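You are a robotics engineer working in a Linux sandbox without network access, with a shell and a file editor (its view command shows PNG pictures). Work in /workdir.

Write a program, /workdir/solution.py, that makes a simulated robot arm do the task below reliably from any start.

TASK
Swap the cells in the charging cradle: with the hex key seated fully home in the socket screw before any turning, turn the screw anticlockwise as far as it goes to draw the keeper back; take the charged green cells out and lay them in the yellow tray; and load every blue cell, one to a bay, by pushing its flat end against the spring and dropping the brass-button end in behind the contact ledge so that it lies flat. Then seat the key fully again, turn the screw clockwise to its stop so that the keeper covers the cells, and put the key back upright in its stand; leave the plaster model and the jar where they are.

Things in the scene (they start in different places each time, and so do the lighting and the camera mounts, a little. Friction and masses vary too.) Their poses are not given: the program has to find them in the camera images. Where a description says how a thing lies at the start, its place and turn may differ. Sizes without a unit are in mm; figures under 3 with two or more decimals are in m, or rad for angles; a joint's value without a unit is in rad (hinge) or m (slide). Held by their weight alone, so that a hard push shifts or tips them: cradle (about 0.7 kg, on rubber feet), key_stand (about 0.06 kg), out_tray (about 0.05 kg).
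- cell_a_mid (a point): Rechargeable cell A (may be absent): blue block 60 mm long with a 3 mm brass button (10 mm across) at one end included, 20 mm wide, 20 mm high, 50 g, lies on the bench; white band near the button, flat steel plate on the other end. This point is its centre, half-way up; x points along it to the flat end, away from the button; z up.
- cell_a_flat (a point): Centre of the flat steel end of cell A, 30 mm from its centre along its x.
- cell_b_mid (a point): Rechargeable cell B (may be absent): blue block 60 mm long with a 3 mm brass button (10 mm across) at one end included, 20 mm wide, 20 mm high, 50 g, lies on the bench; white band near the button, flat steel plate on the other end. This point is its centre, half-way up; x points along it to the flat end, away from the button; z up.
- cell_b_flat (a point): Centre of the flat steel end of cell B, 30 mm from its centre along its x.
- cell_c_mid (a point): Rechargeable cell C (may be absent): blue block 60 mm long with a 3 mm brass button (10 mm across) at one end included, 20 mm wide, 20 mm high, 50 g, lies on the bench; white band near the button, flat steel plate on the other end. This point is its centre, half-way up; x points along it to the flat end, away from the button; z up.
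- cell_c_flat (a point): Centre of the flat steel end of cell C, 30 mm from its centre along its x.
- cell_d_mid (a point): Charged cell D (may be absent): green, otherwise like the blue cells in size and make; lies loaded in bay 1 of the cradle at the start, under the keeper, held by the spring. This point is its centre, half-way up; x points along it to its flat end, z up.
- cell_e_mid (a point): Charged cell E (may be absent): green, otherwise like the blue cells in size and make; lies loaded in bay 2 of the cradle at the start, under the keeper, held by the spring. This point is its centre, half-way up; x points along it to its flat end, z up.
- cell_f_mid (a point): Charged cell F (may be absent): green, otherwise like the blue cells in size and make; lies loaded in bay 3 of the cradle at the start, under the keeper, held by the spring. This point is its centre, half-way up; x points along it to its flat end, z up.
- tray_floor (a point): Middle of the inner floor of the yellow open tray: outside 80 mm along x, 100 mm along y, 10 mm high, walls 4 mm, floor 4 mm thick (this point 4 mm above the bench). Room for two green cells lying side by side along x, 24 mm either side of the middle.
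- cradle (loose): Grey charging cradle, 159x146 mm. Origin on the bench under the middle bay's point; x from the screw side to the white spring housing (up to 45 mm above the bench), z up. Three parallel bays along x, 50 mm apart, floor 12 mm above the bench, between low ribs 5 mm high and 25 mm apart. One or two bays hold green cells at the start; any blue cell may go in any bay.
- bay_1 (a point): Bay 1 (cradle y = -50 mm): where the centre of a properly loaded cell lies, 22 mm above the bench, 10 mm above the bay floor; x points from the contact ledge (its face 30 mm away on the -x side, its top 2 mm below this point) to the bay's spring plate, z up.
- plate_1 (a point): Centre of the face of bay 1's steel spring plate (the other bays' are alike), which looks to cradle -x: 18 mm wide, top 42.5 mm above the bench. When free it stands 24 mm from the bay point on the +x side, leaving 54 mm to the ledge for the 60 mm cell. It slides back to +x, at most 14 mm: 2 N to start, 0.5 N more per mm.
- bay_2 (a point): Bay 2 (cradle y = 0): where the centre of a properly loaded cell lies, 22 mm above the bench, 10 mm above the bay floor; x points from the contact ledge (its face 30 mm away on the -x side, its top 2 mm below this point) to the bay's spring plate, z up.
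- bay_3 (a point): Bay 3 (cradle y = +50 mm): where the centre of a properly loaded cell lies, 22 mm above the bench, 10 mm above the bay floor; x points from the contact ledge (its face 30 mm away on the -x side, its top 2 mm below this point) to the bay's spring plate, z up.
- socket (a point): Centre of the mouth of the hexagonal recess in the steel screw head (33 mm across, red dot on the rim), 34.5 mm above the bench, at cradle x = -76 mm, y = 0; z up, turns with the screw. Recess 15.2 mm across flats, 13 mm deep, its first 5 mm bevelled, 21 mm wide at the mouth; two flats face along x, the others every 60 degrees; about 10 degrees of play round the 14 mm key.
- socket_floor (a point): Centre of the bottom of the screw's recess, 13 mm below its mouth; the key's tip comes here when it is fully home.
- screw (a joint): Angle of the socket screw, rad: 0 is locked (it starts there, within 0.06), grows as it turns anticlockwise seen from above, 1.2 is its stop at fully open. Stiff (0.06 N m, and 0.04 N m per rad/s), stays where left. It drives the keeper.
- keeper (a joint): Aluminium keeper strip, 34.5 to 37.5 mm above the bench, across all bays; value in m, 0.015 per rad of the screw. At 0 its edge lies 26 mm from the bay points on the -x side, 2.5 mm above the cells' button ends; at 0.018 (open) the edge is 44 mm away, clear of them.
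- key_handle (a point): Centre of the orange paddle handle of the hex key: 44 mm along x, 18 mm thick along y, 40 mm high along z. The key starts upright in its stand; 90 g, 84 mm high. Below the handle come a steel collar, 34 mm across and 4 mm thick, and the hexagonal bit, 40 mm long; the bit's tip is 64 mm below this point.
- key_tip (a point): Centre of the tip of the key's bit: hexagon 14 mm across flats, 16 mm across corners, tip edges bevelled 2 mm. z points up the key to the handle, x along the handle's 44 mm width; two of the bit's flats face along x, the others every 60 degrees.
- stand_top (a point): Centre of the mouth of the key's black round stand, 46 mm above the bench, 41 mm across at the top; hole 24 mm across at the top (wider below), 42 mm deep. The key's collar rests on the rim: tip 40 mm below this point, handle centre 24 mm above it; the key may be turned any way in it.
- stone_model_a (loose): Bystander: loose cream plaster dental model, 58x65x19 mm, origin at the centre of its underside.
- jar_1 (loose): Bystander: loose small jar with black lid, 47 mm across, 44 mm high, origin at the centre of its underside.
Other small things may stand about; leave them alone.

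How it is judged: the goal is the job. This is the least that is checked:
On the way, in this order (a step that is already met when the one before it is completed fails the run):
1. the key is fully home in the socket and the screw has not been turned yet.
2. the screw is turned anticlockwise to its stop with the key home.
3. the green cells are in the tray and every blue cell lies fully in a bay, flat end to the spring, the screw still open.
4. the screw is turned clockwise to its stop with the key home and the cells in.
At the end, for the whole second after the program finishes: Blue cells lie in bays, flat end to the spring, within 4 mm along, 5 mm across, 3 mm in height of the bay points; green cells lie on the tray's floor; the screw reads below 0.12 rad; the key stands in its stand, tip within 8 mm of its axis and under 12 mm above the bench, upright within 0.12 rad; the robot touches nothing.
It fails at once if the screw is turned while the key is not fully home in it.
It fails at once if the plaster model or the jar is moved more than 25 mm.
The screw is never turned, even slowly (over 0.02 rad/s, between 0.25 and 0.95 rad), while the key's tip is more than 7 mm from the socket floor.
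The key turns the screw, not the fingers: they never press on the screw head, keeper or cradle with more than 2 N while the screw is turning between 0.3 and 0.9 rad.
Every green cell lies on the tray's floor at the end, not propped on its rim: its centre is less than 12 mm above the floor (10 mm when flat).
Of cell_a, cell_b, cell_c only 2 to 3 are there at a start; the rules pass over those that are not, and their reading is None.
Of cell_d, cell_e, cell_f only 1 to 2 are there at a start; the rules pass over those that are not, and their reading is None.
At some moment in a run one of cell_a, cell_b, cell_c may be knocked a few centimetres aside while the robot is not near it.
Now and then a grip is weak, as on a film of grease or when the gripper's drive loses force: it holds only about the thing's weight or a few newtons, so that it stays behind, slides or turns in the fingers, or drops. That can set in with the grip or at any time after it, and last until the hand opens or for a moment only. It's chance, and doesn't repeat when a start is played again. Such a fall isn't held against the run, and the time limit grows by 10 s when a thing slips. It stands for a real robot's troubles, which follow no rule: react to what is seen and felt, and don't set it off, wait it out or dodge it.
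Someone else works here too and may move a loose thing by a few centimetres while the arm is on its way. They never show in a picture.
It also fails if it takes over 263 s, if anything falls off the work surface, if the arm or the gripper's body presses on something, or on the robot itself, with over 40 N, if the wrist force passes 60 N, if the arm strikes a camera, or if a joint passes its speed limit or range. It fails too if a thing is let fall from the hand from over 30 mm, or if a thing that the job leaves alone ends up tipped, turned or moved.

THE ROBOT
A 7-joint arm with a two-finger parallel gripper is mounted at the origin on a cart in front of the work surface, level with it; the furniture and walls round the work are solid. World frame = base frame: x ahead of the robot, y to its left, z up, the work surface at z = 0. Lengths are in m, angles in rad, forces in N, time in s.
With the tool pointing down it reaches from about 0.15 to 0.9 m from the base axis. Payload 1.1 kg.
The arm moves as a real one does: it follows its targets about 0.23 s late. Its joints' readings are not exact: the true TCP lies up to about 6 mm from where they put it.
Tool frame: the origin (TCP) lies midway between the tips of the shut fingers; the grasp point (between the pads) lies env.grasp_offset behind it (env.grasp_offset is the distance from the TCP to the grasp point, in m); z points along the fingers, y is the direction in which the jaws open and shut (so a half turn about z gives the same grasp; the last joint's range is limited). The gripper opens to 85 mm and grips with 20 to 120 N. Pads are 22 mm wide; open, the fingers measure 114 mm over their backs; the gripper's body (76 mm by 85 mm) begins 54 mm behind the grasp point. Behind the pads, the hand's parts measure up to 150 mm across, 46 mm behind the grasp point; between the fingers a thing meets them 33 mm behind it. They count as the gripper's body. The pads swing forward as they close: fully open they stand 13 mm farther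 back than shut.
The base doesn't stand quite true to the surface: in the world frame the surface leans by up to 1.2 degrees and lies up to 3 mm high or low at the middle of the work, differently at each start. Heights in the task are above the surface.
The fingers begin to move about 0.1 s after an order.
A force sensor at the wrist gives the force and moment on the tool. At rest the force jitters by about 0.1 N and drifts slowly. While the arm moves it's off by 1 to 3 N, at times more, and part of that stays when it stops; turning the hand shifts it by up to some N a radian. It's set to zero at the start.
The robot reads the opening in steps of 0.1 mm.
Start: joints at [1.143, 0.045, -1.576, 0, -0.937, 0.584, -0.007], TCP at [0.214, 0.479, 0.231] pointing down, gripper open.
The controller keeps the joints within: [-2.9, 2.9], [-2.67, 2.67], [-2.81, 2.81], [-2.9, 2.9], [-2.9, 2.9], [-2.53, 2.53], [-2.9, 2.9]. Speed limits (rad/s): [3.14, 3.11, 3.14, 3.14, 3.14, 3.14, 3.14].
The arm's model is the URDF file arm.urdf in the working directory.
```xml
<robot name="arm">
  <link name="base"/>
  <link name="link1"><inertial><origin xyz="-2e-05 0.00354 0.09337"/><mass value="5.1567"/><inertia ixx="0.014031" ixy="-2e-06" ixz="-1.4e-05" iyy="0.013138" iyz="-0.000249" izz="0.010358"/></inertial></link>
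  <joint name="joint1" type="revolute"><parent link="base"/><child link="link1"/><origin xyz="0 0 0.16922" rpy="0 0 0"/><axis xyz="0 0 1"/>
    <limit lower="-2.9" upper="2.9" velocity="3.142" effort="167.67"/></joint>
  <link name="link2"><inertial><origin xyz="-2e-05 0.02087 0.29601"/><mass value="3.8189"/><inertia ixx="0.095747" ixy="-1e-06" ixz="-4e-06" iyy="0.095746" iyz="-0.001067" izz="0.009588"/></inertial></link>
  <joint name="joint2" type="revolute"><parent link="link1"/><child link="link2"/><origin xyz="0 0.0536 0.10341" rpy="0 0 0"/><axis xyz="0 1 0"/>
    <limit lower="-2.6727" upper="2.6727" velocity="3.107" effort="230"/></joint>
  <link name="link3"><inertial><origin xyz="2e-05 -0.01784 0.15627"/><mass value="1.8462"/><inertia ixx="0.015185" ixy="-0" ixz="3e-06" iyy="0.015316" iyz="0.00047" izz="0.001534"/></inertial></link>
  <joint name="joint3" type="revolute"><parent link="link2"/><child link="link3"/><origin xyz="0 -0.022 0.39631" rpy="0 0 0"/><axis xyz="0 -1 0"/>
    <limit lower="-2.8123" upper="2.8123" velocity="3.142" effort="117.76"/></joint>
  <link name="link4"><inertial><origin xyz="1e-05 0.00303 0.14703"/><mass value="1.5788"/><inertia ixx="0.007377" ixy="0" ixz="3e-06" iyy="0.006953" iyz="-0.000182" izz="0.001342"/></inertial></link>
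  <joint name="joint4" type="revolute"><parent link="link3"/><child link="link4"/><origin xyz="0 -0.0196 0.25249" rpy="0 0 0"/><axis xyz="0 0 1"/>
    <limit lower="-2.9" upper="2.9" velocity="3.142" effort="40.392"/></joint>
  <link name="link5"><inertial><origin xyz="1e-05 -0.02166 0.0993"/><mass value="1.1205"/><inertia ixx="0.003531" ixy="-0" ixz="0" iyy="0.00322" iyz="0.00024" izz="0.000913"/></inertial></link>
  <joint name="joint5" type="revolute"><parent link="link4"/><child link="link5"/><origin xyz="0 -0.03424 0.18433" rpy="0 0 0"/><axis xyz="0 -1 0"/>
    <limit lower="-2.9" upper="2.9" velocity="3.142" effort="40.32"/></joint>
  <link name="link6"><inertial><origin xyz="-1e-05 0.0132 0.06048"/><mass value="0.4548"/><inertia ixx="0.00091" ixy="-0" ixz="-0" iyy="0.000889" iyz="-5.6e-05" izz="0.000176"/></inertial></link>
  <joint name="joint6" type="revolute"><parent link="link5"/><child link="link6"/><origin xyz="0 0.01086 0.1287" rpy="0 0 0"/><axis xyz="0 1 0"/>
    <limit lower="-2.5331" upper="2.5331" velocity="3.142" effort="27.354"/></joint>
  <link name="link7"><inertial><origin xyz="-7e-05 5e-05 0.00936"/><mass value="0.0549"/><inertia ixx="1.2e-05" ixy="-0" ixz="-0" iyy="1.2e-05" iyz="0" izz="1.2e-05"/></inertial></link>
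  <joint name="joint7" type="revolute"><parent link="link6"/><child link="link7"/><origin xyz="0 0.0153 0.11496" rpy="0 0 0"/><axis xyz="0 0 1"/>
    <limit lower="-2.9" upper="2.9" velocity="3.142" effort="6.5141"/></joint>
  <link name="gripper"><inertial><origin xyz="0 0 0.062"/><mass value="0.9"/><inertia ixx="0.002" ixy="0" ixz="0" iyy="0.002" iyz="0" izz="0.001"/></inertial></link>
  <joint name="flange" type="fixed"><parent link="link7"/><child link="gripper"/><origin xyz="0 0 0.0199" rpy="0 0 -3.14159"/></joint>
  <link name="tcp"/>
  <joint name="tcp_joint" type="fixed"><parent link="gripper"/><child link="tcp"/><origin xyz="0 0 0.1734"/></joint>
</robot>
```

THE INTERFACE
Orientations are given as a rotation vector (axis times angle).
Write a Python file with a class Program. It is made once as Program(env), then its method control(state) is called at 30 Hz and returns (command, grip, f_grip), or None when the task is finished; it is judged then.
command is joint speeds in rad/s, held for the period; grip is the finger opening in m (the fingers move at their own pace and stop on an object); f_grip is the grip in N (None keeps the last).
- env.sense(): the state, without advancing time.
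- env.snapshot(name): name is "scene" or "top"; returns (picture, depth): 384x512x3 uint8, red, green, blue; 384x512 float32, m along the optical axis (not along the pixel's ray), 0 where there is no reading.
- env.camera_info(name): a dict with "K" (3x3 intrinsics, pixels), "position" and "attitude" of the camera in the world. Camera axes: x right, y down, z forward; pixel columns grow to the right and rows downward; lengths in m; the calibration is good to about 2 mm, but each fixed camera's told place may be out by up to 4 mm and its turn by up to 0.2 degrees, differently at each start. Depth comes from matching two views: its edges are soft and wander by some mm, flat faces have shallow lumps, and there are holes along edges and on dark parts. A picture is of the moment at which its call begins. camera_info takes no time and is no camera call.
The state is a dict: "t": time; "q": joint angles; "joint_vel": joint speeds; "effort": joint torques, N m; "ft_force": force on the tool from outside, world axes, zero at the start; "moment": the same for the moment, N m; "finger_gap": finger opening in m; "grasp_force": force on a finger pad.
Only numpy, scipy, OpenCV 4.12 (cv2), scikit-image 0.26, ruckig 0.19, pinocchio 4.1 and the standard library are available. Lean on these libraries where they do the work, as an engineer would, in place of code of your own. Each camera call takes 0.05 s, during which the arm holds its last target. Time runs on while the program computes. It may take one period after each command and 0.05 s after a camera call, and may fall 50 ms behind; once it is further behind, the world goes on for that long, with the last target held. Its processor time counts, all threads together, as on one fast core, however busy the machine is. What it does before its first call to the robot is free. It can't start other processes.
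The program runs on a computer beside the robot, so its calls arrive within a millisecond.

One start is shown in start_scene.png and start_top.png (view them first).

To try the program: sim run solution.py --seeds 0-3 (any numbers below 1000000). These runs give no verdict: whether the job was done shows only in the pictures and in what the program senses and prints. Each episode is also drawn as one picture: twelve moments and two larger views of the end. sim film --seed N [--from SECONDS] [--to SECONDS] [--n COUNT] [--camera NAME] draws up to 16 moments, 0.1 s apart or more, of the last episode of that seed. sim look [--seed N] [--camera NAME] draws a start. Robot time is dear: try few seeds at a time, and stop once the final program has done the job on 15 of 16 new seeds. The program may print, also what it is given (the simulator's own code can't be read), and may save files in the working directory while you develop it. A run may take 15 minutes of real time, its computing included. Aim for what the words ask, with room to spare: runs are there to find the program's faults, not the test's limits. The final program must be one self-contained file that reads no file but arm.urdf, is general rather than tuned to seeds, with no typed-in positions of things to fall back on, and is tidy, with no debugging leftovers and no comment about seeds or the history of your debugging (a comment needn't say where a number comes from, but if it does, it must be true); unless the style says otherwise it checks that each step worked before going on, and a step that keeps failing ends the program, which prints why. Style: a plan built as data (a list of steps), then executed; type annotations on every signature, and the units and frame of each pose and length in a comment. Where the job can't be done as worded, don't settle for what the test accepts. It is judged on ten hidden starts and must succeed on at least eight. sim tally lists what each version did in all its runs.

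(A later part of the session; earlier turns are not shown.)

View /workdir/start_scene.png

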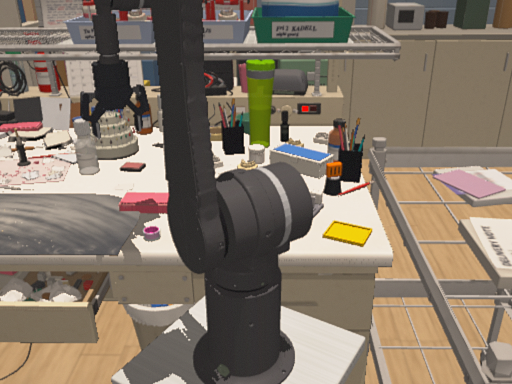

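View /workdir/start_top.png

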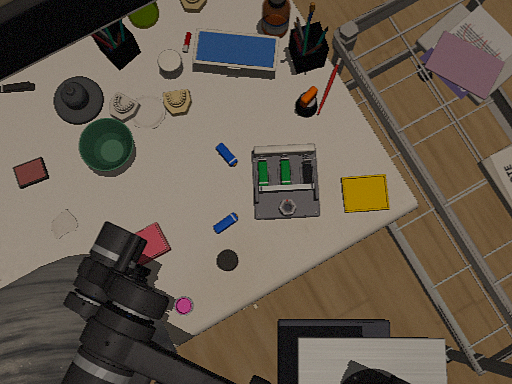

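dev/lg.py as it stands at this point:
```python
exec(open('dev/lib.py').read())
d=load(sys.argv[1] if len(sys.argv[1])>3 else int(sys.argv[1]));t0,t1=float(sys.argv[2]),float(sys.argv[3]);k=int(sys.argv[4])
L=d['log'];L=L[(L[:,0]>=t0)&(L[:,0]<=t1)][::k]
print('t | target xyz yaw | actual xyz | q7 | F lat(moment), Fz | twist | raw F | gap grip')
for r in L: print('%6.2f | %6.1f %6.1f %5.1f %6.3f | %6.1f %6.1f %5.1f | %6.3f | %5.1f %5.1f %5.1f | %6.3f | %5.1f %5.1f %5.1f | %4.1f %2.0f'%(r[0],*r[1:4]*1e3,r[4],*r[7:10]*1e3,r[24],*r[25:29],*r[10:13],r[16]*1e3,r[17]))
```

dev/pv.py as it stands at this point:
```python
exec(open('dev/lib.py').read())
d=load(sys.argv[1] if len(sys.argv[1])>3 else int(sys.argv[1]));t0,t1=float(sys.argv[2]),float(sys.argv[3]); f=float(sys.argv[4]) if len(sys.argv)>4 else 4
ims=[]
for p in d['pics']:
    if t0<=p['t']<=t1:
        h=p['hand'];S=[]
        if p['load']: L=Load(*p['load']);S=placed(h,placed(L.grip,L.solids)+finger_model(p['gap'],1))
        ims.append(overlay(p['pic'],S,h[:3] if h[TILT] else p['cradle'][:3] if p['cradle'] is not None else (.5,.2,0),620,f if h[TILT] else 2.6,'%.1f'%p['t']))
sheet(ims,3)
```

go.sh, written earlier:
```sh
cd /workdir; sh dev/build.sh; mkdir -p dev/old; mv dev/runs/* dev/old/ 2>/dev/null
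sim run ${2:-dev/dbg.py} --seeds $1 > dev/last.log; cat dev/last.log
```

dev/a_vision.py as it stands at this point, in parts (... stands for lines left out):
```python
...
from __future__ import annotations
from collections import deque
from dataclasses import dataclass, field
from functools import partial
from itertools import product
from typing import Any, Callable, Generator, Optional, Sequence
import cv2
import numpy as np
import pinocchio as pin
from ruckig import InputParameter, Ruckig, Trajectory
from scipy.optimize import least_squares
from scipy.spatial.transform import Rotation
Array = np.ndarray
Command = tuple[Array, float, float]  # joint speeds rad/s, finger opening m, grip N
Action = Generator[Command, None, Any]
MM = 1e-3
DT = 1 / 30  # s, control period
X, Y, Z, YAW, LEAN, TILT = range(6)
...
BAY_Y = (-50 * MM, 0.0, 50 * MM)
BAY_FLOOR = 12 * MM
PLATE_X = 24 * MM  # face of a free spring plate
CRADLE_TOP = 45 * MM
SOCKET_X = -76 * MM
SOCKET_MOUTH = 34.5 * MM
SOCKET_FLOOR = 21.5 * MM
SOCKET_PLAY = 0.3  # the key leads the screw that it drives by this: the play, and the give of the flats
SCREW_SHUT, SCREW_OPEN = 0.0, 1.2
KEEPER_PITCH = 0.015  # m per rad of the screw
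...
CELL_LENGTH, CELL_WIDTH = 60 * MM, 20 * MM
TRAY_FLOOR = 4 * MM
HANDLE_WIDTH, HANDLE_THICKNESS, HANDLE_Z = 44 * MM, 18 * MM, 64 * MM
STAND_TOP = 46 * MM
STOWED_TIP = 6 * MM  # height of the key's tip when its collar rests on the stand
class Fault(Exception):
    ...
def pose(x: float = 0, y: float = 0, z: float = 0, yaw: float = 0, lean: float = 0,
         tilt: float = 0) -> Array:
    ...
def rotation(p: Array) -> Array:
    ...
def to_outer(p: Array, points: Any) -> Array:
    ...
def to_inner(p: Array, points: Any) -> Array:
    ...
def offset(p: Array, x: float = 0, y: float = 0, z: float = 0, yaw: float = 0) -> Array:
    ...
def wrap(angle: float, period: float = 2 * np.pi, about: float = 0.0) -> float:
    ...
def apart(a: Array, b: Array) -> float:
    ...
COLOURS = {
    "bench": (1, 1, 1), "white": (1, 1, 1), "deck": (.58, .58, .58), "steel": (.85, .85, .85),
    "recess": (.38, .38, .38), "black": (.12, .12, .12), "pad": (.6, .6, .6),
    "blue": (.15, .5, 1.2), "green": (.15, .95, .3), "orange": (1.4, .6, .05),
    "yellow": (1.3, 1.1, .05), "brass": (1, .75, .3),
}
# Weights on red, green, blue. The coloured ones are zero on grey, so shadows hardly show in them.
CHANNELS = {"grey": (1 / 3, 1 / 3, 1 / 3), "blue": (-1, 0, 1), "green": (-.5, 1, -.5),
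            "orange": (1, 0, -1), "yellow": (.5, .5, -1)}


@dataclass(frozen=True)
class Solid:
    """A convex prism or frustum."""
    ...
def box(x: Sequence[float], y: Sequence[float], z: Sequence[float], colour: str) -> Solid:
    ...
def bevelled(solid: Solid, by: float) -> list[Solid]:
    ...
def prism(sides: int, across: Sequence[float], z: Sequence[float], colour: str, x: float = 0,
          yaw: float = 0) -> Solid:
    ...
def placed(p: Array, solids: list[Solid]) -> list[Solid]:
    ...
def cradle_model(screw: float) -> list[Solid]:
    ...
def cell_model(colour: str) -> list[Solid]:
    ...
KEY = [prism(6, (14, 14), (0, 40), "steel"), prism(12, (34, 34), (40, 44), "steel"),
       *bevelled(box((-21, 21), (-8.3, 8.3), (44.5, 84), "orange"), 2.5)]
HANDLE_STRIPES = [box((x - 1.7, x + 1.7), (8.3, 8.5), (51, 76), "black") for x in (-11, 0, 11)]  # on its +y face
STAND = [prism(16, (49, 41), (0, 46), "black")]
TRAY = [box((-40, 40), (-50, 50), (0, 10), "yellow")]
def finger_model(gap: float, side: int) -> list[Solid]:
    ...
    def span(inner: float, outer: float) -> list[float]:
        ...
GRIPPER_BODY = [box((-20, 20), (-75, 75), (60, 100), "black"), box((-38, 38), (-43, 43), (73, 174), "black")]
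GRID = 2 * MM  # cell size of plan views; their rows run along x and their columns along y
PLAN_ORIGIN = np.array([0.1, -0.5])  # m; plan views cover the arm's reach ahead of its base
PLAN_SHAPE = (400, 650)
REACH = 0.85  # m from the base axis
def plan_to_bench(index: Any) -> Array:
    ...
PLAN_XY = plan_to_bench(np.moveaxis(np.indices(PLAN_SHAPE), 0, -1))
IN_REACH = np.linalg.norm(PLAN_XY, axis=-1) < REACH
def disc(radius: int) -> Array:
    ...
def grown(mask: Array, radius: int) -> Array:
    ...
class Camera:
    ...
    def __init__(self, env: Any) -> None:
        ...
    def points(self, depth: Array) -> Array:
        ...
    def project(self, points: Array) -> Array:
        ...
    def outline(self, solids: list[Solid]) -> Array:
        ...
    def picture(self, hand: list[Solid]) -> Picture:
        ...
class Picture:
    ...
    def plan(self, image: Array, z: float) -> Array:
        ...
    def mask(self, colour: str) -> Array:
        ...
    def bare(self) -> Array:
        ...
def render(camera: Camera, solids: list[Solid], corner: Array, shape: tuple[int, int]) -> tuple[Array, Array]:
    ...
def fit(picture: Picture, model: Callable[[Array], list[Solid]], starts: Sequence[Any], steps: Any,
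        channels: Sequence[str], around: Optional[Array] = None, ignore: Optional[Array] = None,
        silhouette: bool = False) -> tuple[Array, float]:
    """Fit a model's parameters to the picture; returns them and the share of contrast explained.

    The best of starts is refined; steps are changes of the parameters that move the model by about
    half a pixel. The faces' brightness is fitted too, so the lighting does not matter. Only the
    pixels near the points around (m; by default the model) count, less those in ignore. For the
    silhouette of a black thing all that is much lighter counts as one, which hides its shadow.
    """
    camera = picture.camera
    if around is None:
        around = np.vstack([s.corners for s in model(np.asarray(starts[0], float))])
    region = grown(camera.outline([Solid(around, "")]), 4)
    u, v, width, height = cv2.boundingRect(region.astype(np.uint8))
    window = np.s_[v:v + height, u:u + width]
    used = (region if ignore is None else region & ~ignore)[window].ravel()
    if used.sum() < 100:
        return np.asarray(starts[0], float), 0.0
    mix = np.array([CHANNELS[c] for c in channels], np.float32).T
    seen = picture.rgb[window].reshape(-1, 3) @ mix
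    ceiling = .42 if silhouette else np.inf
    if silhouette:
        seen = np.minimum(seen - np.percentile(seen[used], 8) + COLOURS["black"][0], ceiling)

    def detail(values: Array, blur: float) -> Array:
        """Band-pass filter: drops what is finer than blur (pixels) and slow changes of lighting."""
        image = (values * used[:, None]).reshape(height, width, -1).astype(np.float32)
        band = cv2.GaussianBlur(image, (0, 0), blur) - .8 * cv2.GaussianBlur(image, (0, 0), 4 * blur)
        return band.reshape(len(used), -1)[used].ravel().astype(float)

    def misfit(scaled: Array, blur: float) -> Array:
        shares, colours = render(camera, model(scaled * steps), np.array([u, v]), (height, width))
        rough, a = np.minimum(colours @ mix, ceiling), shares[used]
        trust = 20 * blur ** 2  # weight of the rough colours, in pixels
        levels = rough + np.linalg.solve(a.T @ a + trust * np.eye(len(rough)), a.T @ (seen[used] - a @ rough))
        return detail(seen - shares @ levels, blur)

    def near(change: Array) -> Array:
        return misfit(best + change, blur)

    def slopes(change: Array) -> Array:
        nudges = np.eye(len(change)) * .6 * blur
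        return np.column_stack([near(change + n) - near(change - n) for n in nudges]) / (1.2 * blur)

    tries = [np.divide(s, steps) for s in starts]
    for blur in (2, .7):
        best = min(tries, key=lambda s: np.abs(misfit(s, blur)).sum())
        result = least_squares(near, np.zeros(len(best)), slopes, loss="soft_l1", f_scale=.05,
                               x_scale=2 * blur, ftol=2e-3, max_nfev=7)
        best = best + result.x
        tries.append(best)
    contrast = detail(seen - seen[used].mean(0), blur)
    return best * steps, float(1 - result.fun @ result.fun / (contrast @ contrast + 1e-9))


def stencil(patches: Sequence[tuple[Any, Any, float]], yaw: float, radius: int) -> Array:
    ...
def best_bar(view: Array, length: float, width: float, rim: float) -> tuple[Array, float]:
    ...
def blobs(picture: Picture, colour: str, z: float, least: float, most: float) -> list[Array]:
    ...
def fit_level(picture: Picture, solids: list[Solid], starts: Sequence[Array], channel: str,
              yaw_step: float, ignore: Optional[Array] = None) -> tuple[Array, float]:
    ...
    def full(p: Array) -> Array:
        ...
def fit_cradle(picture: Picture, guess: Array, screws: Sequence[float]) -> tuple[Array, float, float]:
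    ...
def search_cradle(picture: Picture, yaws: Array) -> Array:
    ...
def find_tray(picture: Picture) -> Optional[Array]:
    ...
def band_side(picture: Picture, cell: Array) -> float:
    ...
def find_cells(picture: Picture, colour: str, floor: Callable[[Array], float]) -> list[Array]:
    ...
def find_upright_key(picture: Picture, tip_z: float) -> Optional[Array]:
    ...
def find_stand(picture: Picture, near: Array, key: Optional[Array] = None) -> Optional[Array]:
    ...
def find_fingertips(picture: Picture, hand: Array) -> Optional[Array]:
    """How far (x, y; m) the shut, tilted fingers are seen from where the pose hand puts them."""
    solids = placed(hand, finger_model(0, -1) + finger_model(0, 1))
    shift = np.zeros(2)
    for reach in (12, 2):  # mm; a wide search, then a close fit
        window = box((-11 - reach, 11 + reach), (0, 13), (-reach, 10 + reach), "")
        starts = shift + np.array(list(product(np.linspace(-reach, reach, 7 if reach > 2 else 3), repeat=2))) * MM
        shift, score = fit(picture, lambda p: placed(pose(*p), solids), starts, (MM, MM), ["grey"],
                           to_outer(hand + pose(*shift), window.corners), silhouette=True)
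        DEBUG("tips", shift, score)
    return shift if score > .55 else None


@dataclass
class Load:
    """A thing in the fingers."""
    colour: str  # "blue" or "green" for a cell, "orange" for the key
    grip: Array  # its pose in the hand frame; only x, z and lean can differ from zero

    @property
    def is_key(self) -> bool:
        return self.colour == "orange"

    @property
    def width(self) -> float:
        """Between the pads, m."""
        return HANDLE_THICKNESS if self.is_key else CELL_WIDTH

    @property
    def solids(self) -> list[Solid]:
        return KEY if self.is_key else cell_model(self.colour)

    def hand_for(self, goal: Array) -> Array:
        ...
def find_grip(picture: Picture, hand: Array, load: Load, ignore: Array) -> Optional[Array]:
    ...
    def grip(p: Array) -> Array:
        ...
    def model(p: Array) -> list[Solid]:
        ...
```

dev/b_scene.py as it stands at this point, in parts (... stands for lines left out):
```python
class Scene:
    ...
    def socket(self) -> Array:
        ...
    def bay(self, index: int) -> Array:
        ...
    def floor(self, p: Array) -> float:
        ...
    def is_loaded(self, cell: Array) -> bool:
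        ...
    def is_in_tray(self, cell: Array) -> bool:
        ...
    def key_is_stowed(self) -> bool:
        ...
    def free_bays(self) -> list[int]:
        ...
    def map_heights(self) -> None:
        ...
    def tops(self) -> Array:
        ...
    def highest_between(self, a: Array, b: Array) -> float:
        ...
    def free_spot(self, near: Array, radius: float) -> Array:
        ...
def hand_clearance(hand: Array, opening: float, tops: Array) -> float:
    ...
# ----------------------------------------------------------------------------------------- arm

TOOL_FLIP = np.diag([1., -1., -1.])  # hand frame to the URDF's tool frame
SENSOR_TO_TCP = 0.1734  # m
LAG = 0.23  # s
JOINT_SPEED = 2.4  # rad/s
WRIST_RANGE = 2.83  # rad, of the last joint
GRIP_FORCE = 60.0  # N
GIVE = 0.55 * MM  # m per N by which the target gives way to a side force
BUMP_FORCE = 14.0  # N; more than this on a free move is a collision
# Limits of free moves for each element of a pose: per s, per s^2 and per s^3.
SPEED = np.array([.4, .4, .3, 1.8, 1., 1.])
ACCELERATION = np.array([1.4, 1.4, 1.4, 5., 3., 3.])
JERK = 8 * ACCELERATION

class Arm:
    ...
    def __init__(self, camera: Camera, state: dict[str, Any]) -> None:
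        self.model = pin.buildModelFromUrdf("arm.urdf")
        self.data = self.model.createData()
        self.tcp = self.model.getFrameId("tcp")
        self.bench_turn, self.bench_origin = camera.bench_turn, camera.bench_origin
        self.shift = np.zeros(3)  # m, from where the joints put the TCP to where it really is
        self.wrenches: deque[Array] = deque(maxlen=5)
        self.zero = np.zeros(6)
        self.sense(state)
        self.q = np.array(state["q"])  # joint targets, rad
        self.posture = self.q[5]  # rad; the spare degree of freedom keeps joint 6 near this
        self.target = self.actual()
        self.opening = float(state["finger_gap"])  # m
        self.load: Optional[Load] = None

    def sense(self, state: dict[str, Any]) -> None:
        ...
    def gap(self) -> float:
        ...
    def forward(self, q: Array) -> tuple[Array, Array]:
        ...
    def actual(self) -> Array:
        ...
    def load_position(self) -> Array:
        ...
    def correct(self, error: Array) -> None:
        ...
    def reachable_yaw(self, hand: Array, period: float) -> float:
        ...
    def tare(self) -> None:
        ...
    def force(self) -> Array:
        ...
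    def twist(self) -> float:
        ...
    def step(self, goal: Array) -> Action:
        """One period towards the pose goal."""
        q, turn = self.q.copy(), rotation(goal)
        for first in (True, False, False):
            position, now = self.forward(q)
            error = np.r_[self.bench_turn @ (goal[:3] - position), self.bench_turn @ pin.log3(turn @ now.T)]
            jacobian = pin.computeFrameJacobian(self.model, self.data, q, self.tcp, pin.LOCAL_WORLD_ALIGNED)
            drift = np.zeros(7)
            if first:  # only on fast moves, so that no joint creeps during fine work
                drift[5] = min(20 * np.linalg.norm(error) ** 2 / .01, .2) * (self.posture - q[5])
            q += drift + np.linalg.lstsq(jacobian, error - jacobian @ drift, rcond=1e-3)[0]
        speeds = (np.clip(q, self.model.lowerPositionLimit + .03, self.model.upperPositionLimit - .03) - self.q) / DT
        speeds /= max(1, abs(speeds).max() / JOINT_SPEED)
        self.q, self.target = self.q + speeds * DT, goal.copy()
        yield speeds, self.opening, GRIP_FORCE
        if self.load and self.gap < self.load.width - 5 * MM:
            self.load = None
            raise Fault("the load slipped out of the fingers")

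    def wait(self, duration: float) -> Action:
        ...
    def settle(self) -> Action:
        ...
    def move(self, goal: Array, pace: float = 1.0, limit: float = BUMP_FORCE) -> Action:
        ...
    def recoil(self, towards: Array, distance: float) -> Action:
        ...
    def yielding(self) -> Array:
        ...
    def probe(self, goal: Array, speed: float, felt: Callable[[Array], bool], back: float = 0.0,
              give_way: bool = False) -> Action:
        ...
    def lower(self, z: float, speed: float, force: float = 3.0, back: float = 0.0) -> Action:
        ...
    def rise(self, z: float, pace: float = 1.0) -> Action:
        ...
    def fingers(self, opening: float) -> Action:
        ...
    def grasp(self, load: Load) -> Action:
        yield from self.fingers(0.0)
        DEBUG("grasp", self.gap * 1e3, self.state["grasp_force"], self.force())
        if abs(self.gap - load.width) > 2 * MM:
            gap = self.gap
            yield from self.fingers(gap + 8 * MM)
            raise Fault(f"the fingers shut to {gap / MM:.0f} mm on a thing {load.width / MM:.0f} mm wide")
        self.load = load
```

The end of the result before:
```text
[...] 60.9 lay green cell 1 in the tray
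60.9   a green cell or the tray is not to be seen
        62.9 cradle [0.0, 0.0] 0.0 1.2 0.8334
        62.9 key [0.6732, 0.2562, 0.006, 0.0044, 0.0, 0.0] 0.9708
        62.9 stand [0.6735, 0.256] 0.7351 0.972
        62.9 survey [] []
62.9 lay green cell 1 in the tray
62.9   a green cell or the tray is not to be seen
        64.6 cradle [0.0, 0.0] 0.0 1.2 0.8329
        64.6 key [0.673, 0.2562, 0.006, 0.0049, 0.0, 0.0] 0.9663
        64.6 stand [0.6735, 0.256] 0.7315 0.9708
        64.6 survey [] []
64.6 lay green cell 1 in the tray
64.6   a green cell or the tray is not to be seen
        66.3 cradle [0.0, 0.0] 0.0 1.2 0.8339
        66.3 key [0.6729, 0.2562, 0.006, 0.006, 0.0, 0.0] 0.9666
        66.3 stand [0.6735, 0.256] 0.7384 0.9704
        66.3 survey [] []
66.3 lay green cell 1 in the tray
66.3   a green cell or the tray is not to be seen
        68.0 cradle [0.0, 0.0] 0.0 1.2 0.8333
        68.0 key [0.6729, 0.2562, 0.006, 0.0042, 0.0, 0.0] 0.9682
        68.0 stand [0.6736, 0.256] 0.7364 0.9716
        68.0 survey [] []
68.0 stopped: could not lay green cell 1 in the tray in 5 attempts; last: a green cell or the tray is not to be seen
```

```bash
cd /workdir; grep -E 'green \[' dev/runs/*.txt | tail -3; python dev/lg.py -1 49.5 58.5 4 | cut -c1-130;  python dev/pv.py -1 46 61
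```

View /workdir/pics/film_15_0.png

```text
        64.6 green [0.4597, -0.0023, 0.014, -0.0828, 0.0, 0.0] 0.4286 0.9082 0.9946
        66.3 green [0.4597, -0.0023, 0.014, -0.0815, 0.0, 0.0] 0.4282 0.9082 1.0169
        68.0 green [0.4597, -0.0023, 0.014, -0.0812, 0.0, 0.0] 0.4238 0.9082 1.057
t | target xyz yaw | actual xyz | q7 | F lat(moment), Fz | twist | raw F | gap grip
 49.52 |  496.0  194.2  51.0 -0.197 |  495.3  194.1  58.9 |  0.549 |  -0.0  -0.1   1.0 | -0.009 |   0.7  -1.6   0.3 | 42.0  0
 49.66 |  496.0  194.2  51.0 -0.197 |  496.4  194.4  54.2 |  0.549 |   0.0  -0.2   0.4 | -0.001 |   1.2  -1.1  -0.3 | 42.0  0
 49.79 |  496.0  194.2  50.3 -0.197 |  497.0  194.6  53.1 |  0.549 |   0.0   0.0  -0.0 |  0.007 |   1.1  -1.0  -0.0 | 42.0  0
 49.92 |  496.0  194.2  47.3 -0.197 |  497.0  194.6  52.3 |  0.549 |  -0.0  -0.1   0.3 |  0.003 |   1.5  -1.0   0.3 | 42.0  0
 50.06 |  496.0  194.2  44.4 -0.197 |  496.9  194.5  50.4 |  0.549 |   0.2   0.1  -0.0 |  0.000 |   1.4  -0.7   0.0 | 42.0  0
 50.19 |  496.0  194.2  41.4 -0.197 |  496.7  194.4  47.5 |  0.549 |  -0.1  -0.0  -0.0 | -0.006 |   0.9  -1.2  -0.0 | 42.0  0
 50.33 |  496.0  194.2  38.5 -0.197 |  496.6  194.3  44.5 |  0.549 |  -0.0   0.1  -0.1 | -0.009 |   1.0  -1.2  -0.1 | 42.0  0
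 50.46 |  496.0  194.2  35.5 -0.197 |  496.7  194.3  41.6 |  0.549 |   0.0   0.0  -0.4 | -0.001 |   0.8  -0.8  -0.4 | 42.0  0
 50.59 |  496.0  194.2  32.5 -0.197 |  496.7  194.3  38.7 |  0.549 |  -0.0   0.0  -0.1 | -0.002 |   0.9  -1.2  -0.1 | 42.0  0
 50.73 |  496.0  194.2  29.6 -0.197 |  496.7  194.2  35.7 |  0.549 |  -0.1  -0.1   0.3 |  0.008 |   0.9  -1.3   0.3 | 42.0  0
 50.86 |  496.0  194.2  26.6 -0.197 |  496.7  194.2  32.8 |  0.549 |  -0.2   0.1   0.2 |  0.006 |   0.4  -0.6   0.2 | 42.0  0
 50.99 |  496.0  194.2  23.7 -0.197 |  496.7  194.2  29.8 |  0.549 |  -0.0  -0.0  -0.2 | -0.003 |   1.3  -0.9  -0.2 | 42.0  0
 51.12 |  496.0  194.2  20.7 -0.197 |  496.8  194.1  26.9 |  0.549 |  -0.0  -0.1  -0.3 |  0.025 |   0.8  -1.6  -0.3 | 42.0  0
 51.26 |  496.0  194.2  20.0 -0.197 |  496.8  194.1  23.9 |  0.549 |  -0.2   0.1   0.1 |  0.007 |   1.2  -1.1   0.2 | 42.0  0
 51.39 |  496.0  194.2  20.0 -0.197 |  496.6  194.0  21.7 |  0.549 |  -0.1  -0.0  -0.2 |  0.006 |   1.3  -1.1  -0.2 | 42.0  0
 51.52 |  496.0  194.2  20.0 -0.197 |  496.7  194.0  21.0 |  0.549 |  -0.1   0.1   0.0 |  0.011 |   1.2  -1.0   0.0 | 42.0  0
 51.66 |  496.0  194.2  20.0 -0.197 |  496.9  194.1  20.8 |  0.549 |   0.0  -0.1  -0.4 | -0.005 |   1.3  -1.0  -0.4 | 38.4  0
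 51.79 |  496.0  194.2  20.0 -0.197 |  496.8  194.0  20.8 |  0.549 |  -3.0  -3.5  15.9 | -0.078 |  -1.0  -4.5  15.9 | 19.0 34
 51.92 |  496.0  194.2  20.0 -0.197 |  496.9  194.0  20.9 |  0.549 |  -4.2  -4.2  16.2 | -0.052 |  -2.6  -5.3  16.2 | 18.2 61
 52.06 |  496.1  194.2  21.3 -0.197 |  496.9  194.0  20.9 |  0.549 |  -4.2  -4.2  16.4 | -0.043 |  -2.5  -5.2  16.4 | 18.2 61
 52.19 |  496.5  194.1  25.6 -0.197 |  496.9  194.0  20.9 |  0.549 |  -4.3  -4.1  16.4 | -0.065 |  -2.6  -5.5  16.5 | 18.2 61
 52.33 |  496.9  194.0  30.3 -0.197 |  496.9  194.0  21.0 |  0.549 |  -0.9  -3.1   7.2 | -0.061 |   0.4  -4.3   7.3 | 18.2 60
 52.46 |  497.0  194.0  32.0 -0.197 |  495.7  193.7  22.0 |  0.549 |   1.2   0.3  -5.0 | -0.026 |   1.9  -1.2  -5.0 | 18.2 59
 52.59 |  496.8  194.0  32.0 -0.197 |  493.4  193.2  26.0 |  0.549 |  -3.9   0.9  -2.5 | -0.004 |  -2.2  -0.3  -2.4 | 18.2 59
 52.73 |  493.5  194.7  32.0 -0.197 |  495.3  193.9  30.0 |  0.548 |  -3.5   0.4  -2.7 | -0.004 |  -2.0  -0.4  -2.6 | 18.2 59
 52.86 |  489.5  195.5  32.0 -0.197 |  496.1  194.5  32.2 |  0.548 |  -3.4   0.1  -2.1 | -0.010 |  -1.1  -1.2  -2.1 | 18.2 59
 52.99 |  489.1  195.6  32.0 -0.197 |  495.4  196.0  34.7 |  0.552 |  -2.9   0.1  -1.3 | -0.018 |  -1.2  -1.1  -1.3 | 18.2 59
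 53.12 |  489.1  195.6  36.0 -0.197 |  493.3  196.6  34.7 |  0.554 |  -0.1   0.1  -0.4 |  0.008 |   0.9  -1.1  -0.4 | 18.2 59
 53.26 |  489.1  195.6  44.4 -0.197 |  491.7  196.5  35.1 |  0.555 |  -0.0   0.1  -0.9 | -0.010 |   1.2  -1.6  -0.9 | 18.2 59
 53.39 |  489.1  195.6  47.0 -0.197 |  490.5  196.3  39.0 |  0.556 |  -0.0   0.1  -1.0 | -0.004 |   0.7  -0.8  -1.0 | 18.2 59
 53.52 |  489.1  195.6  48.9 -0.197 |  488.3  195.5  42.9 |  0.556 |  -0.1  -0.1  -0.5 | -0.013 |   1.0  -1.9  -0.5 | 18.2 59
 53.66 |  489.1  195.6  63.3 -0.197 |  488.2  195.5  46.0 |  0.556 |  -0.0  -0.0  -1.5 | -0.000 |   1.5  -0.8  -1.5 | 18.2 59
 53.79 |  489.1  195.6  74.5 -0.197 |  488.3  195.7  53.4 |  0.556 |  -0.1   0.0  -1.1 |  0.004 |   1.1  -1.3  -1.1 | 18.2 59
 53.92 |  489.1  195.0  75.0 -0.196 |  489.8  196.2  65.9 |  0.556 |   0.0  -0.0  -0.5 | -0.008 |   1.7  -1.0  -0.4 | 18.2 59
 54.06 |  487.0  181.4  75.0 -0.190 |  490.3  196.4  73.0 |  0.556 |   0.1   0.0   0.5 | -0.010 |   1.2  -1.1   0.5 | 18.2 59
 54.19 |  481.4  143.5  75.0 -0.171 |  490.8  192.6  76.5 |  0.543 |   0.1   0.4   0.2 | -0.006 |   0.8  -0.3   0.2 | 18.2 59
 54.33 |  473.7   91.0  75.0 -0.146 |  487.9  171.1  77.5 |  0.495 |   0.0   0.6  -1.2 |  0.012 |   1.2  -0.4  -1.2 | 18.2 59
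 54.46 |  466.1   39.8  75.0 -0.121 |  482.2  131.6  77.7 |  0.405 |  -0.1   0.3  -2.9 |  0.003 |  -0.1   0.0  -2.9 | 18.2 59
 54.59 |  461.1    6.4  75.0 -0.105 |  476.0   83.5  78.0 |  0.291 |   0.1  -0.0   0.6 | -0.001 |   0.3  -3.4   0.6 | 18.2 59
 54.73 |  459.7   -3.1  75.0 -0.100 |  469.0   39.9  78.0 |  0.185 |  -0.0  -0.4  -0.3 |  0.012 |  -1.1  -1.3  -0.3 | 18.2 59
 54.86 |  459.7   -3.2  74.4 -0.100 |  463.8   12.9  77.8 |  0.117 |  -0.2  -0.2  -1.0 | -0.018 |  -0.4  -2.6  -1.0 | 18.2 59
 54.99 |  459.7   -3.2  62.1 -0.100 |  461.4    2.1  77.1 |  0.086 |  -0.1  -0.1  -0.5 | -0.012 |   0.1  -1.5  -0.5 | 18.2 59
 55.12 |  459.7   -3.2  43.0 -0.100 |  461.8   -1.1  73.4 |  0.075 |   0.0  -0.0   0.1 |  0.005 |   1.4  -1.9   0.1 | 18.2 59
 55.26 |  459.7   -3.2  37.9 -0.100 |  461.7   -2.3  59.7 |  0.071 |  -0.1   0.0  -0.3 | -0.009 |   0.0  -1.3  -0.3 | 18.2 59
 55.39 |  459.7   -3.2  37.9 -0.100 |  459.5   -3.0  45.7 |  0.070 |  -0.1   0.0  -0.2 | -0.000 |   1.0  -1.0  -0.1 | 18.2 59
 55.52 |  459.7   -3.2  37.9 -0.100 |  459.7   -3.3  40.7 |  0.069 |  -0.1   0.0  -0.4 | -0.007 |   1.0  -1.3  -0.4 | 18.2 59
 55.66 |  459.7   -3.2  37.2 -0.100 |  460.5   -3.5  39.6 |  0.069 |   0.0  -0.1   0.1 | -0.008 |   1.3  -1.5  -0.6 | 18.2 59
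 55.79 |  459.7   -3.2  34.2 -0.100 |  460.7   -3.6  39.0 |  0.069 |  -0.0  -0.1   0.2 |  0.001 |   0.8  -1.5  -0.5 | 18.2 59
 55.92 |  459.7   -3.2  31.3 -0.100 |  460.6   -3.7  37.1 |  0.069 |   0.1   0.0  -0.2 |  0.003 |   0.9  -1.3  -0.9 | 18.2 59
 56.06 |  459.7   -3.2  28.3 -0.100 |  460.4   -3.6  34.3 |  0.069 |   0.0   0.1   0.6 |  0.001 |   1.1  -1.2  -0.1 | 18.2 59
 56.19 |  459.7   -3.2  25.3 -0.100 |  460.3   -3.5  31.4 |  0.069 |  -0.0  -0.1  -0.6 | -0.004 |   0.6  -1.6  -1.3 | 18.2 59
 56.33 |  459.7   -3.2  22.4 -0.100 |  460.3   -3.4  28.4 |  0.069 |  -0.0   0.1  -0.3 |  0.002 |   1.2  -1.2  -1.0 | 18.2 59
 56.46 |  459.7   -3.2  19.4 -0.100 |  460.3   -3.4  25.5 |  0.069 |   0.1  -0.0   0.3 |  0.001 |   0.9  -1.3  -0.5 | 18.2 59
 56.59 |  459.7   -3.2  17.9 -0.100 |  460.4   -3.5  22.5 |  0.069 |   0.0   0.0   0.3 |  0.005 |   1.8  -1.2  -0.4 | 18.2 59
 56.73 |  459.7   -3.2  17.9 -0.100 |  460.2   -3.5  20.0 |  0.069 |  -0.0   0.0   0.7 |  0.014 |   1.2  -1.5  -0.0 | 18.2 59
 56.86 |  459.7   -3.2  17.9 -0.100 |  460.3   -3.5  19.0 |  0.069 |  -0.0   0.1   0.3 |  0.015 |   0.7  -1.3  -0.4 | 18.2 59
 56.99 |  459.7   -3.2  16.7 -0.100 |  460.4   -3.5  18.7 |  0.069 |   0.0   0.1   0.5 |  0.008 |   0.6  -1.2  -0.2 | 18.2 59
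 57.12 |  459.7   -3.2  15.5 -0.100 |  460.5   -3.5  18.2 |  0.069 |  -0.0   0.0   0.6 |  0.014 |   0.7  -1.0  -0.1 | 18.2 59
 57.26 |  459.7   -3.2  14.3 -0.100 |  460.4   -3.5  17.1 |  0.069 |   0.1   0.0   0.5 | -0.002 |   0.6  -1.2  -0.2 | 18.2 59
 57.39 |  459.7   -3.2  13.1 -0.100 |  460.4   -3.5  15.9 |  0.069 |   0.1  -0.0   0.2 |  0.003 |   0.8  -1.2  -0.5 | 18.2 59
 57.52 |  459.7   -3.2  11.9 -0.100 |  460.4   -3.6  14.7 |  0.069 |  -0.0  -0.0   0.5 | -0.004 |   1.7  -1.1  -0.2 | 18.2 59
 57.66 |  459.7   -3.2  10.7 -0.100 |  460.4   -3.6  13.5 |  0.069 |   0.0   0.0   0.1 |  0.002 |   0.5  -1.5  -0.6 | 18.2 59
 57.79 |  459.7   -3.2  13.4 -0.100 |  460.4   -3.6  13.4 |  0.069 |  -3.7   0.1  16.5 |  0.002 |  -2.4  -1.8  15.8 | 18.2 61
 57.92 |  459.7   -3.2  13.4 -0.100 |  460.4   -3.6  13.4 |  0.069 |  -3.7   0.2  16.4 |  0.011 |  -2.5  -1.5  15.7 | 18.2 61
 58.06 |  459.7   -3.2  13.4 -0.100 |  460.9   -3.6  13.2 |  0.069 |   0.1   0.1   1.0 |  0.006 |   1.1  -1.1   0.3 | 28.9  0
 58.19 |  459.7   -3.2  13.7 -0.100 |  460.9   -3.6  13.3 |  0.069 |  -0.0   0.0   1.1 |  0.001 |   0.7  -0.9   0.3 | 29.1  0
 58.33 |  459.7   -3.2  18.8 -0.100 |  460.3   -3.6  13.1 |  0.069 |  -0.0  -0.0   1.1 | -0.011 |   0.8  -0.8   0.4 | 29.1  0
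 58.46 |  459.7   -3.2  23.3 -0.100 |  459.9   -3.4  14.4 |  0.069 |   0.1  -0.0   1.0 | -0.003 |   1.2  -0.9   0.3 | 29.1  0
```

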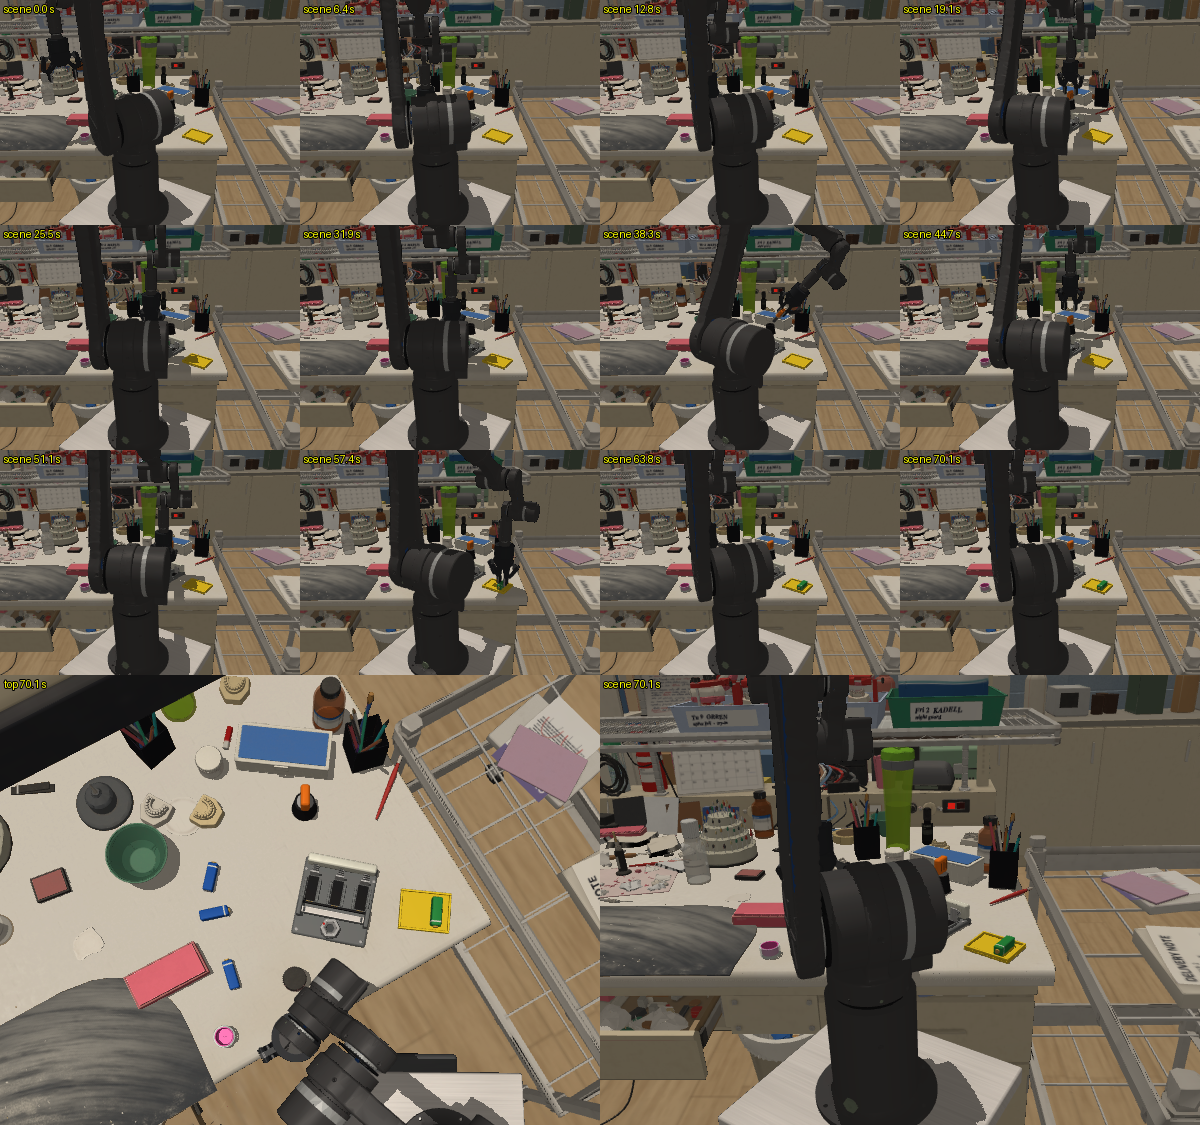

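```bash
cd /workdir; python - <<'E'
s=open('dev/a_vision.py').read()
s=s.replace('"green": (-.5, 1, -.5)','"green": (-.9, 1, -.1)')
s=s.replace("seen = picture.rgb[window].reshape(-1, 3) @ mix\n","seen = np.maximum(picture.rgb[window].reshape(-1, 3) @ mix, 0)\n").replace("np.minimum(colours @ mix, ceiling)","np.clip(colours @ mix, 0, ceiling)")
s=s.replace('''    @property
    def solids(''','''    @property
    def force(self) -> float:
        """Of the grip, N; a cell is held by the fingertips, which a hard grip would splay."""
        return 60.0 if self.is_key else 40.0

    @property
    def solids(''')
open('dev/a_vision.py','w').write(s)
s=open('dev/b_scene.py').read()
s=s.replace("GRIP_FORCE = 60.0  # N\n","").replace("yield speeds, self.opening, GRIP_FORCE","yield speeds, self.opening, self.grip_force")
s=s.replace("        self.load: Optional","        self.grip_force = 40.0  # N\n        self.load: Optional")
s=s.replace("        yield from self.fingers(0.0)\n","        self.grip_force = load.force\n        yield from self.fingers(0.0)\n").replace("> 2 * MM:\n            gap","> 3 * MM:\n            gap").replace("self.load.width - 5 * MM","self.load.width - 6 * MM")
open('dev/b_scene.py','w').write(s)
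E
sh dev/go.sh 0; grep -v -E '\.[0-9] (blue|green|key|stand) \[' dev/runs/*.txt
```

```text
seed 0: ran (183.88 s, 9.07 s of it while the program computed)
  peaks (forces smoothed over 0.04 s; joint_speed as a share of its limit): {'wrist_N': 19.31, 'joint_speed': 0.57}; upsets: ['cell_a knocked at 46.3 s']
  printed:
    dev/runs/1799224125027
       1.5 s  match the arm to the camera
      13.3 s  open the keeper
      47.8 s  lay green cell 1 in the tray
      54.3 s    the load slipped out of the fingers
      57.4 s  lay green cell 1 in the tray
      71.1 s  load blue cell 1
      87.0 s    the cell does not go down into the bay
      95.2 s  load blue cell 1
     102.8 s    the cell sits badly in the fingers
     111.2 s  load blue cell 1
     126.2 s    the cell does not go down into the bay
     134.0 s  load blue cell 1
     149.6 s    the cell does not go down into the bay
     157.9 s  load blue cell 1
     173.8 s    the cell does not go down into the bay
     181.7 s  stopped: could not load blue cell 1 in 5 attempts; last: the cell does not go down into the bay
seed 0 drawn, picture: /workdir/pics/film_16_0.png
1 run
        1.5 cradle [0.0201, 0.052] 0.0006 -0.0121 0.8198
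        1.5 survey [[1.7964, 0.4709]] []
1.5 match the arm to the camera
        10.4 tips [0.0019, -0.0016] 0.9458
        10.4 tips [0.0019, -0.0015] 0.9532
        10.4 shift [0.384, 0.316, 0.0, 0.0, 0.0, 0.0] [1.9333, -1.5337, 7.9189]
        13.3 cradle [-0.0196, -0.0325] -0.0003 -0.0094 0.8206
        13.3 survey [[2.0014, 0.4748]] []
13.3 open the keeper
        20.7 grasp 17.228 58.8647 [-0.5811, -0.3481, 2.5664]
        23.9 grip orange [-0.8012, -1.0121, -0.0317] 0.855
        23.9 cradle [0.0132, -0.162] 0.0018 -0.0012 0.824
        29.0 peck [0.6675, 0.1868, 2.0137] [-0.8855, -1.7366, 8.7341]
        33.4 stop -0.0147 0.0472 0.0773 [1.7537, -0.8697, 2.0354]
        34.6 socket error [-2.0501, 0.7177] [-1.6142, -0.2548, 6.0079] 0.0244
        35.7 out [-0.0454, 0.1735, -0.119]
        38.1 grip orange [-0.9458, 0.0616, -0.0065] 0.8326
        38.1 stand moved [-0.4932, 0.0445]
        43.9 stow [0.6062, 0.1056, 0.0537]
        47.8 cradle [0.0, 0.0] 0.0 1.2 0.8209
        47.8 survey [[0.8956, 0.3862]] []
47.8 lay green cell 1 in the tray
        47.8 choose 6.0 [0.0, 0.0, 0.002, 0.0, 0.0, 0.0] 0.042
        53.3 grasp 18.834 40.9311 [-1.5297, -2.778, 11.6078]
54.3   the load slipped out of the fingers
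        57.4 cradle [0.2216, 0.1687] 0.0006 1.2037 0.8231
        57.4 survey [[1.3014, 1.222]] []
57.4 lay green cell 1 in the tray
        57.4 choose 6.0 [0.0, 0.0, 0.002, 0.0, 0.0, 0.0] 0.042
        62.0 grasp 18.834 40.9253 [-2.445, -1.9971, 11.0859]
        68.0 lay [0.6896, -0.33, 0.4315]
        71.1 cradle [2.8557, -0.7339] 0.0055 1.2341 0.8251
        71.1 survey [] [[-1.7646, -20.4569]]
71.1 load blue cell 1
        71.1 choose 6.0 [0.0, 0.0, 0.002, 0.0, 0.0, 0.0] 0.034
        75.6 grasp 18.688 42.6209 [-1.8314, -1.7868, 9.5108]
        78.7 grip blue [-0.3005, -1.7391, -0.0158] 0.6549
        78.7 grip again blue [-0.1694, -1.8511, -0.0165] 0.6494
        78.7 cradle [0.0555, -0.0679] 0.0007 1.2209 0.8166
        83.7 plate [-3.8905, 0.5094, 11.8552] [-1.3689, 1.0103, -0.164]
        84.5 pushed [4.2456, -0.0315, 11.9477] [-3.3925, 0.6085, -1.4723]
        85.9 seat [5.6325, 0.5159, 3.6901] [-5.2002, 0.303, 8.0297] False
87.0   the cell does not go down into the bay
        91.7 lay [0.6686, -0.2644, 0.7962]
        95.2 cradle [1.1363, -1.2579] 0.0014 1.2015 0.8217
        95.2 survey [] [[-1.4674, -20.5281]]
95.2 load blue cell 1
        95.2 choose 6.0 [0.0, 0.0, 0.002, 0.0, 0.0, 0.0] 0.042
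        100.1 grasp 18.688 42.524 [-2.4219, 0.0668, 9.7523]
        102.8 grip blue [-1.112, -6.1035, -0.0024] 0.676
        102.8 grip again blue [-0.8262, -6.0146, 0.0007] 0.6715
102.8   the cell sits badly in the fingers
        108.2 lay [0.6251, 0.2167, -1.3558]
        111.2 cradle [0.0094, 0.0044] -0.0 1.2007 0.8237
        111.2 survey [] [[-1.2842, -20.5345]]
111.2 load blue cell 1
        111.2 choose 6.0 [0.0, 0.0, 0.002, 0.0, 0.0, 0.0] 0.042
        115.8 grasp 18.688 42.4563 [-1.9369, -1.4192, 10.6382]
        118.5 grip blue [-0.9944, -1.1183, -0.0175] 0.6579
        118.5 grip again blue [-1.3603, -1.2398, -0.0128] 0.6483
        118.5 cradle [0.0015, -0.0025] 0.0001 1.2009 0.813
        123.6 plate [-3.2707, 0.3747, 11.9241] [-1.5053, 1.2399, 0.1855]
        124.4 pushed [4.9622, -0.0002, 11.9061] [-3.1916, 0.6551, -1.3667]
        125.3 seat [6.1882, 0.4371, 8.5859] [-5.6685, -0.1883, 7.012] False
126.2   the cell does not go down into the bay
        130.7 lay [0.7166, -0.3833, 0.8822]
        134.0 cradle [0.8429, -1.2837] -0.0009 1.1867 0.8239
        134.0 survey [] [[-1.4907, -20.4798]]
134.0 load blue cell 1
        134.0 choose 6.0 [0.0, 0.0, 0.002, 0.0, 0.0, 0.0] 0.042
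        138.7 grasp 18.834 42.3832 [-2.5216, -0.1016, 10.3193]
        141.4 grip blue [-0.351, -0.1062, -0.025] 0.6453
        141.4 grip again blue [-0.3158, -0.1776, -0.0243] 0.6398
        141.4 cradle [0.0, 0.0] 0.0 1.1867 0.8123
        146.3 plate [-4.1851, 0.6034, 11.813] [-1.3512, 1.0849, 0.2722]
        147.1 pushed [3.9081, -0.0486, 11.9379] [-3.4715, 0.5662, -1.5133]
        148.6 seat [5.6538, 0.5358, 2.7191] [-3.1556, 0.2578, 7.1713] False
149.6   the cell does not go down into the bay
        154.5 lay [0.6989, -0.0882, -0.5564]
        157.9 cradle [2.1554, -1.3799] 0.0033 1.2083 0.8246
        157.9 survey [] [[-1.5627, -20.5541]]
157.9 load blue cell 1
        157.9 choose 6.0 [0.0, 0.0, 0.002, 0.0, 0.0, 0.0] 0.042
        162.7 grasp 18.688 42.5368 [-2.4436, -0.3322, 9.1967]
        165.4 grip blue [-1.039, -0.9473, -0.0124] 0.6468
        165.4 grip again blue [-1.1752, -0.9586, -0.0055] 0.6397
        165.4 cradle [0.0009, 0.0005] 0.0 1.2082 0.8158
        170.5 plate [-3.4007, 0.3312, 11.9038] [-1.5254, 1.1371, 0.1409]
        171.4 pushed [4.8531, -0.003, 11.9251] [-3.3292, 0.3688, -1.43]
        172.8 seat [6.3946, 0.5866, 3.2983] [-3.662, 0.269, 7.0353] False
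173.8   the cell does not go down into the bay
        178.7 lay [0.664, 0.206, -0.2337]
        181.7 cradle [1.0954, -1.3078] 0.0005 1.2029 0.8289
        181.7 survey [] [[-1.5366, -20.4685]]
181.7 stopped: could not load blue cell 1 in 5 attempts; last: the cell does not go down into the bay
```

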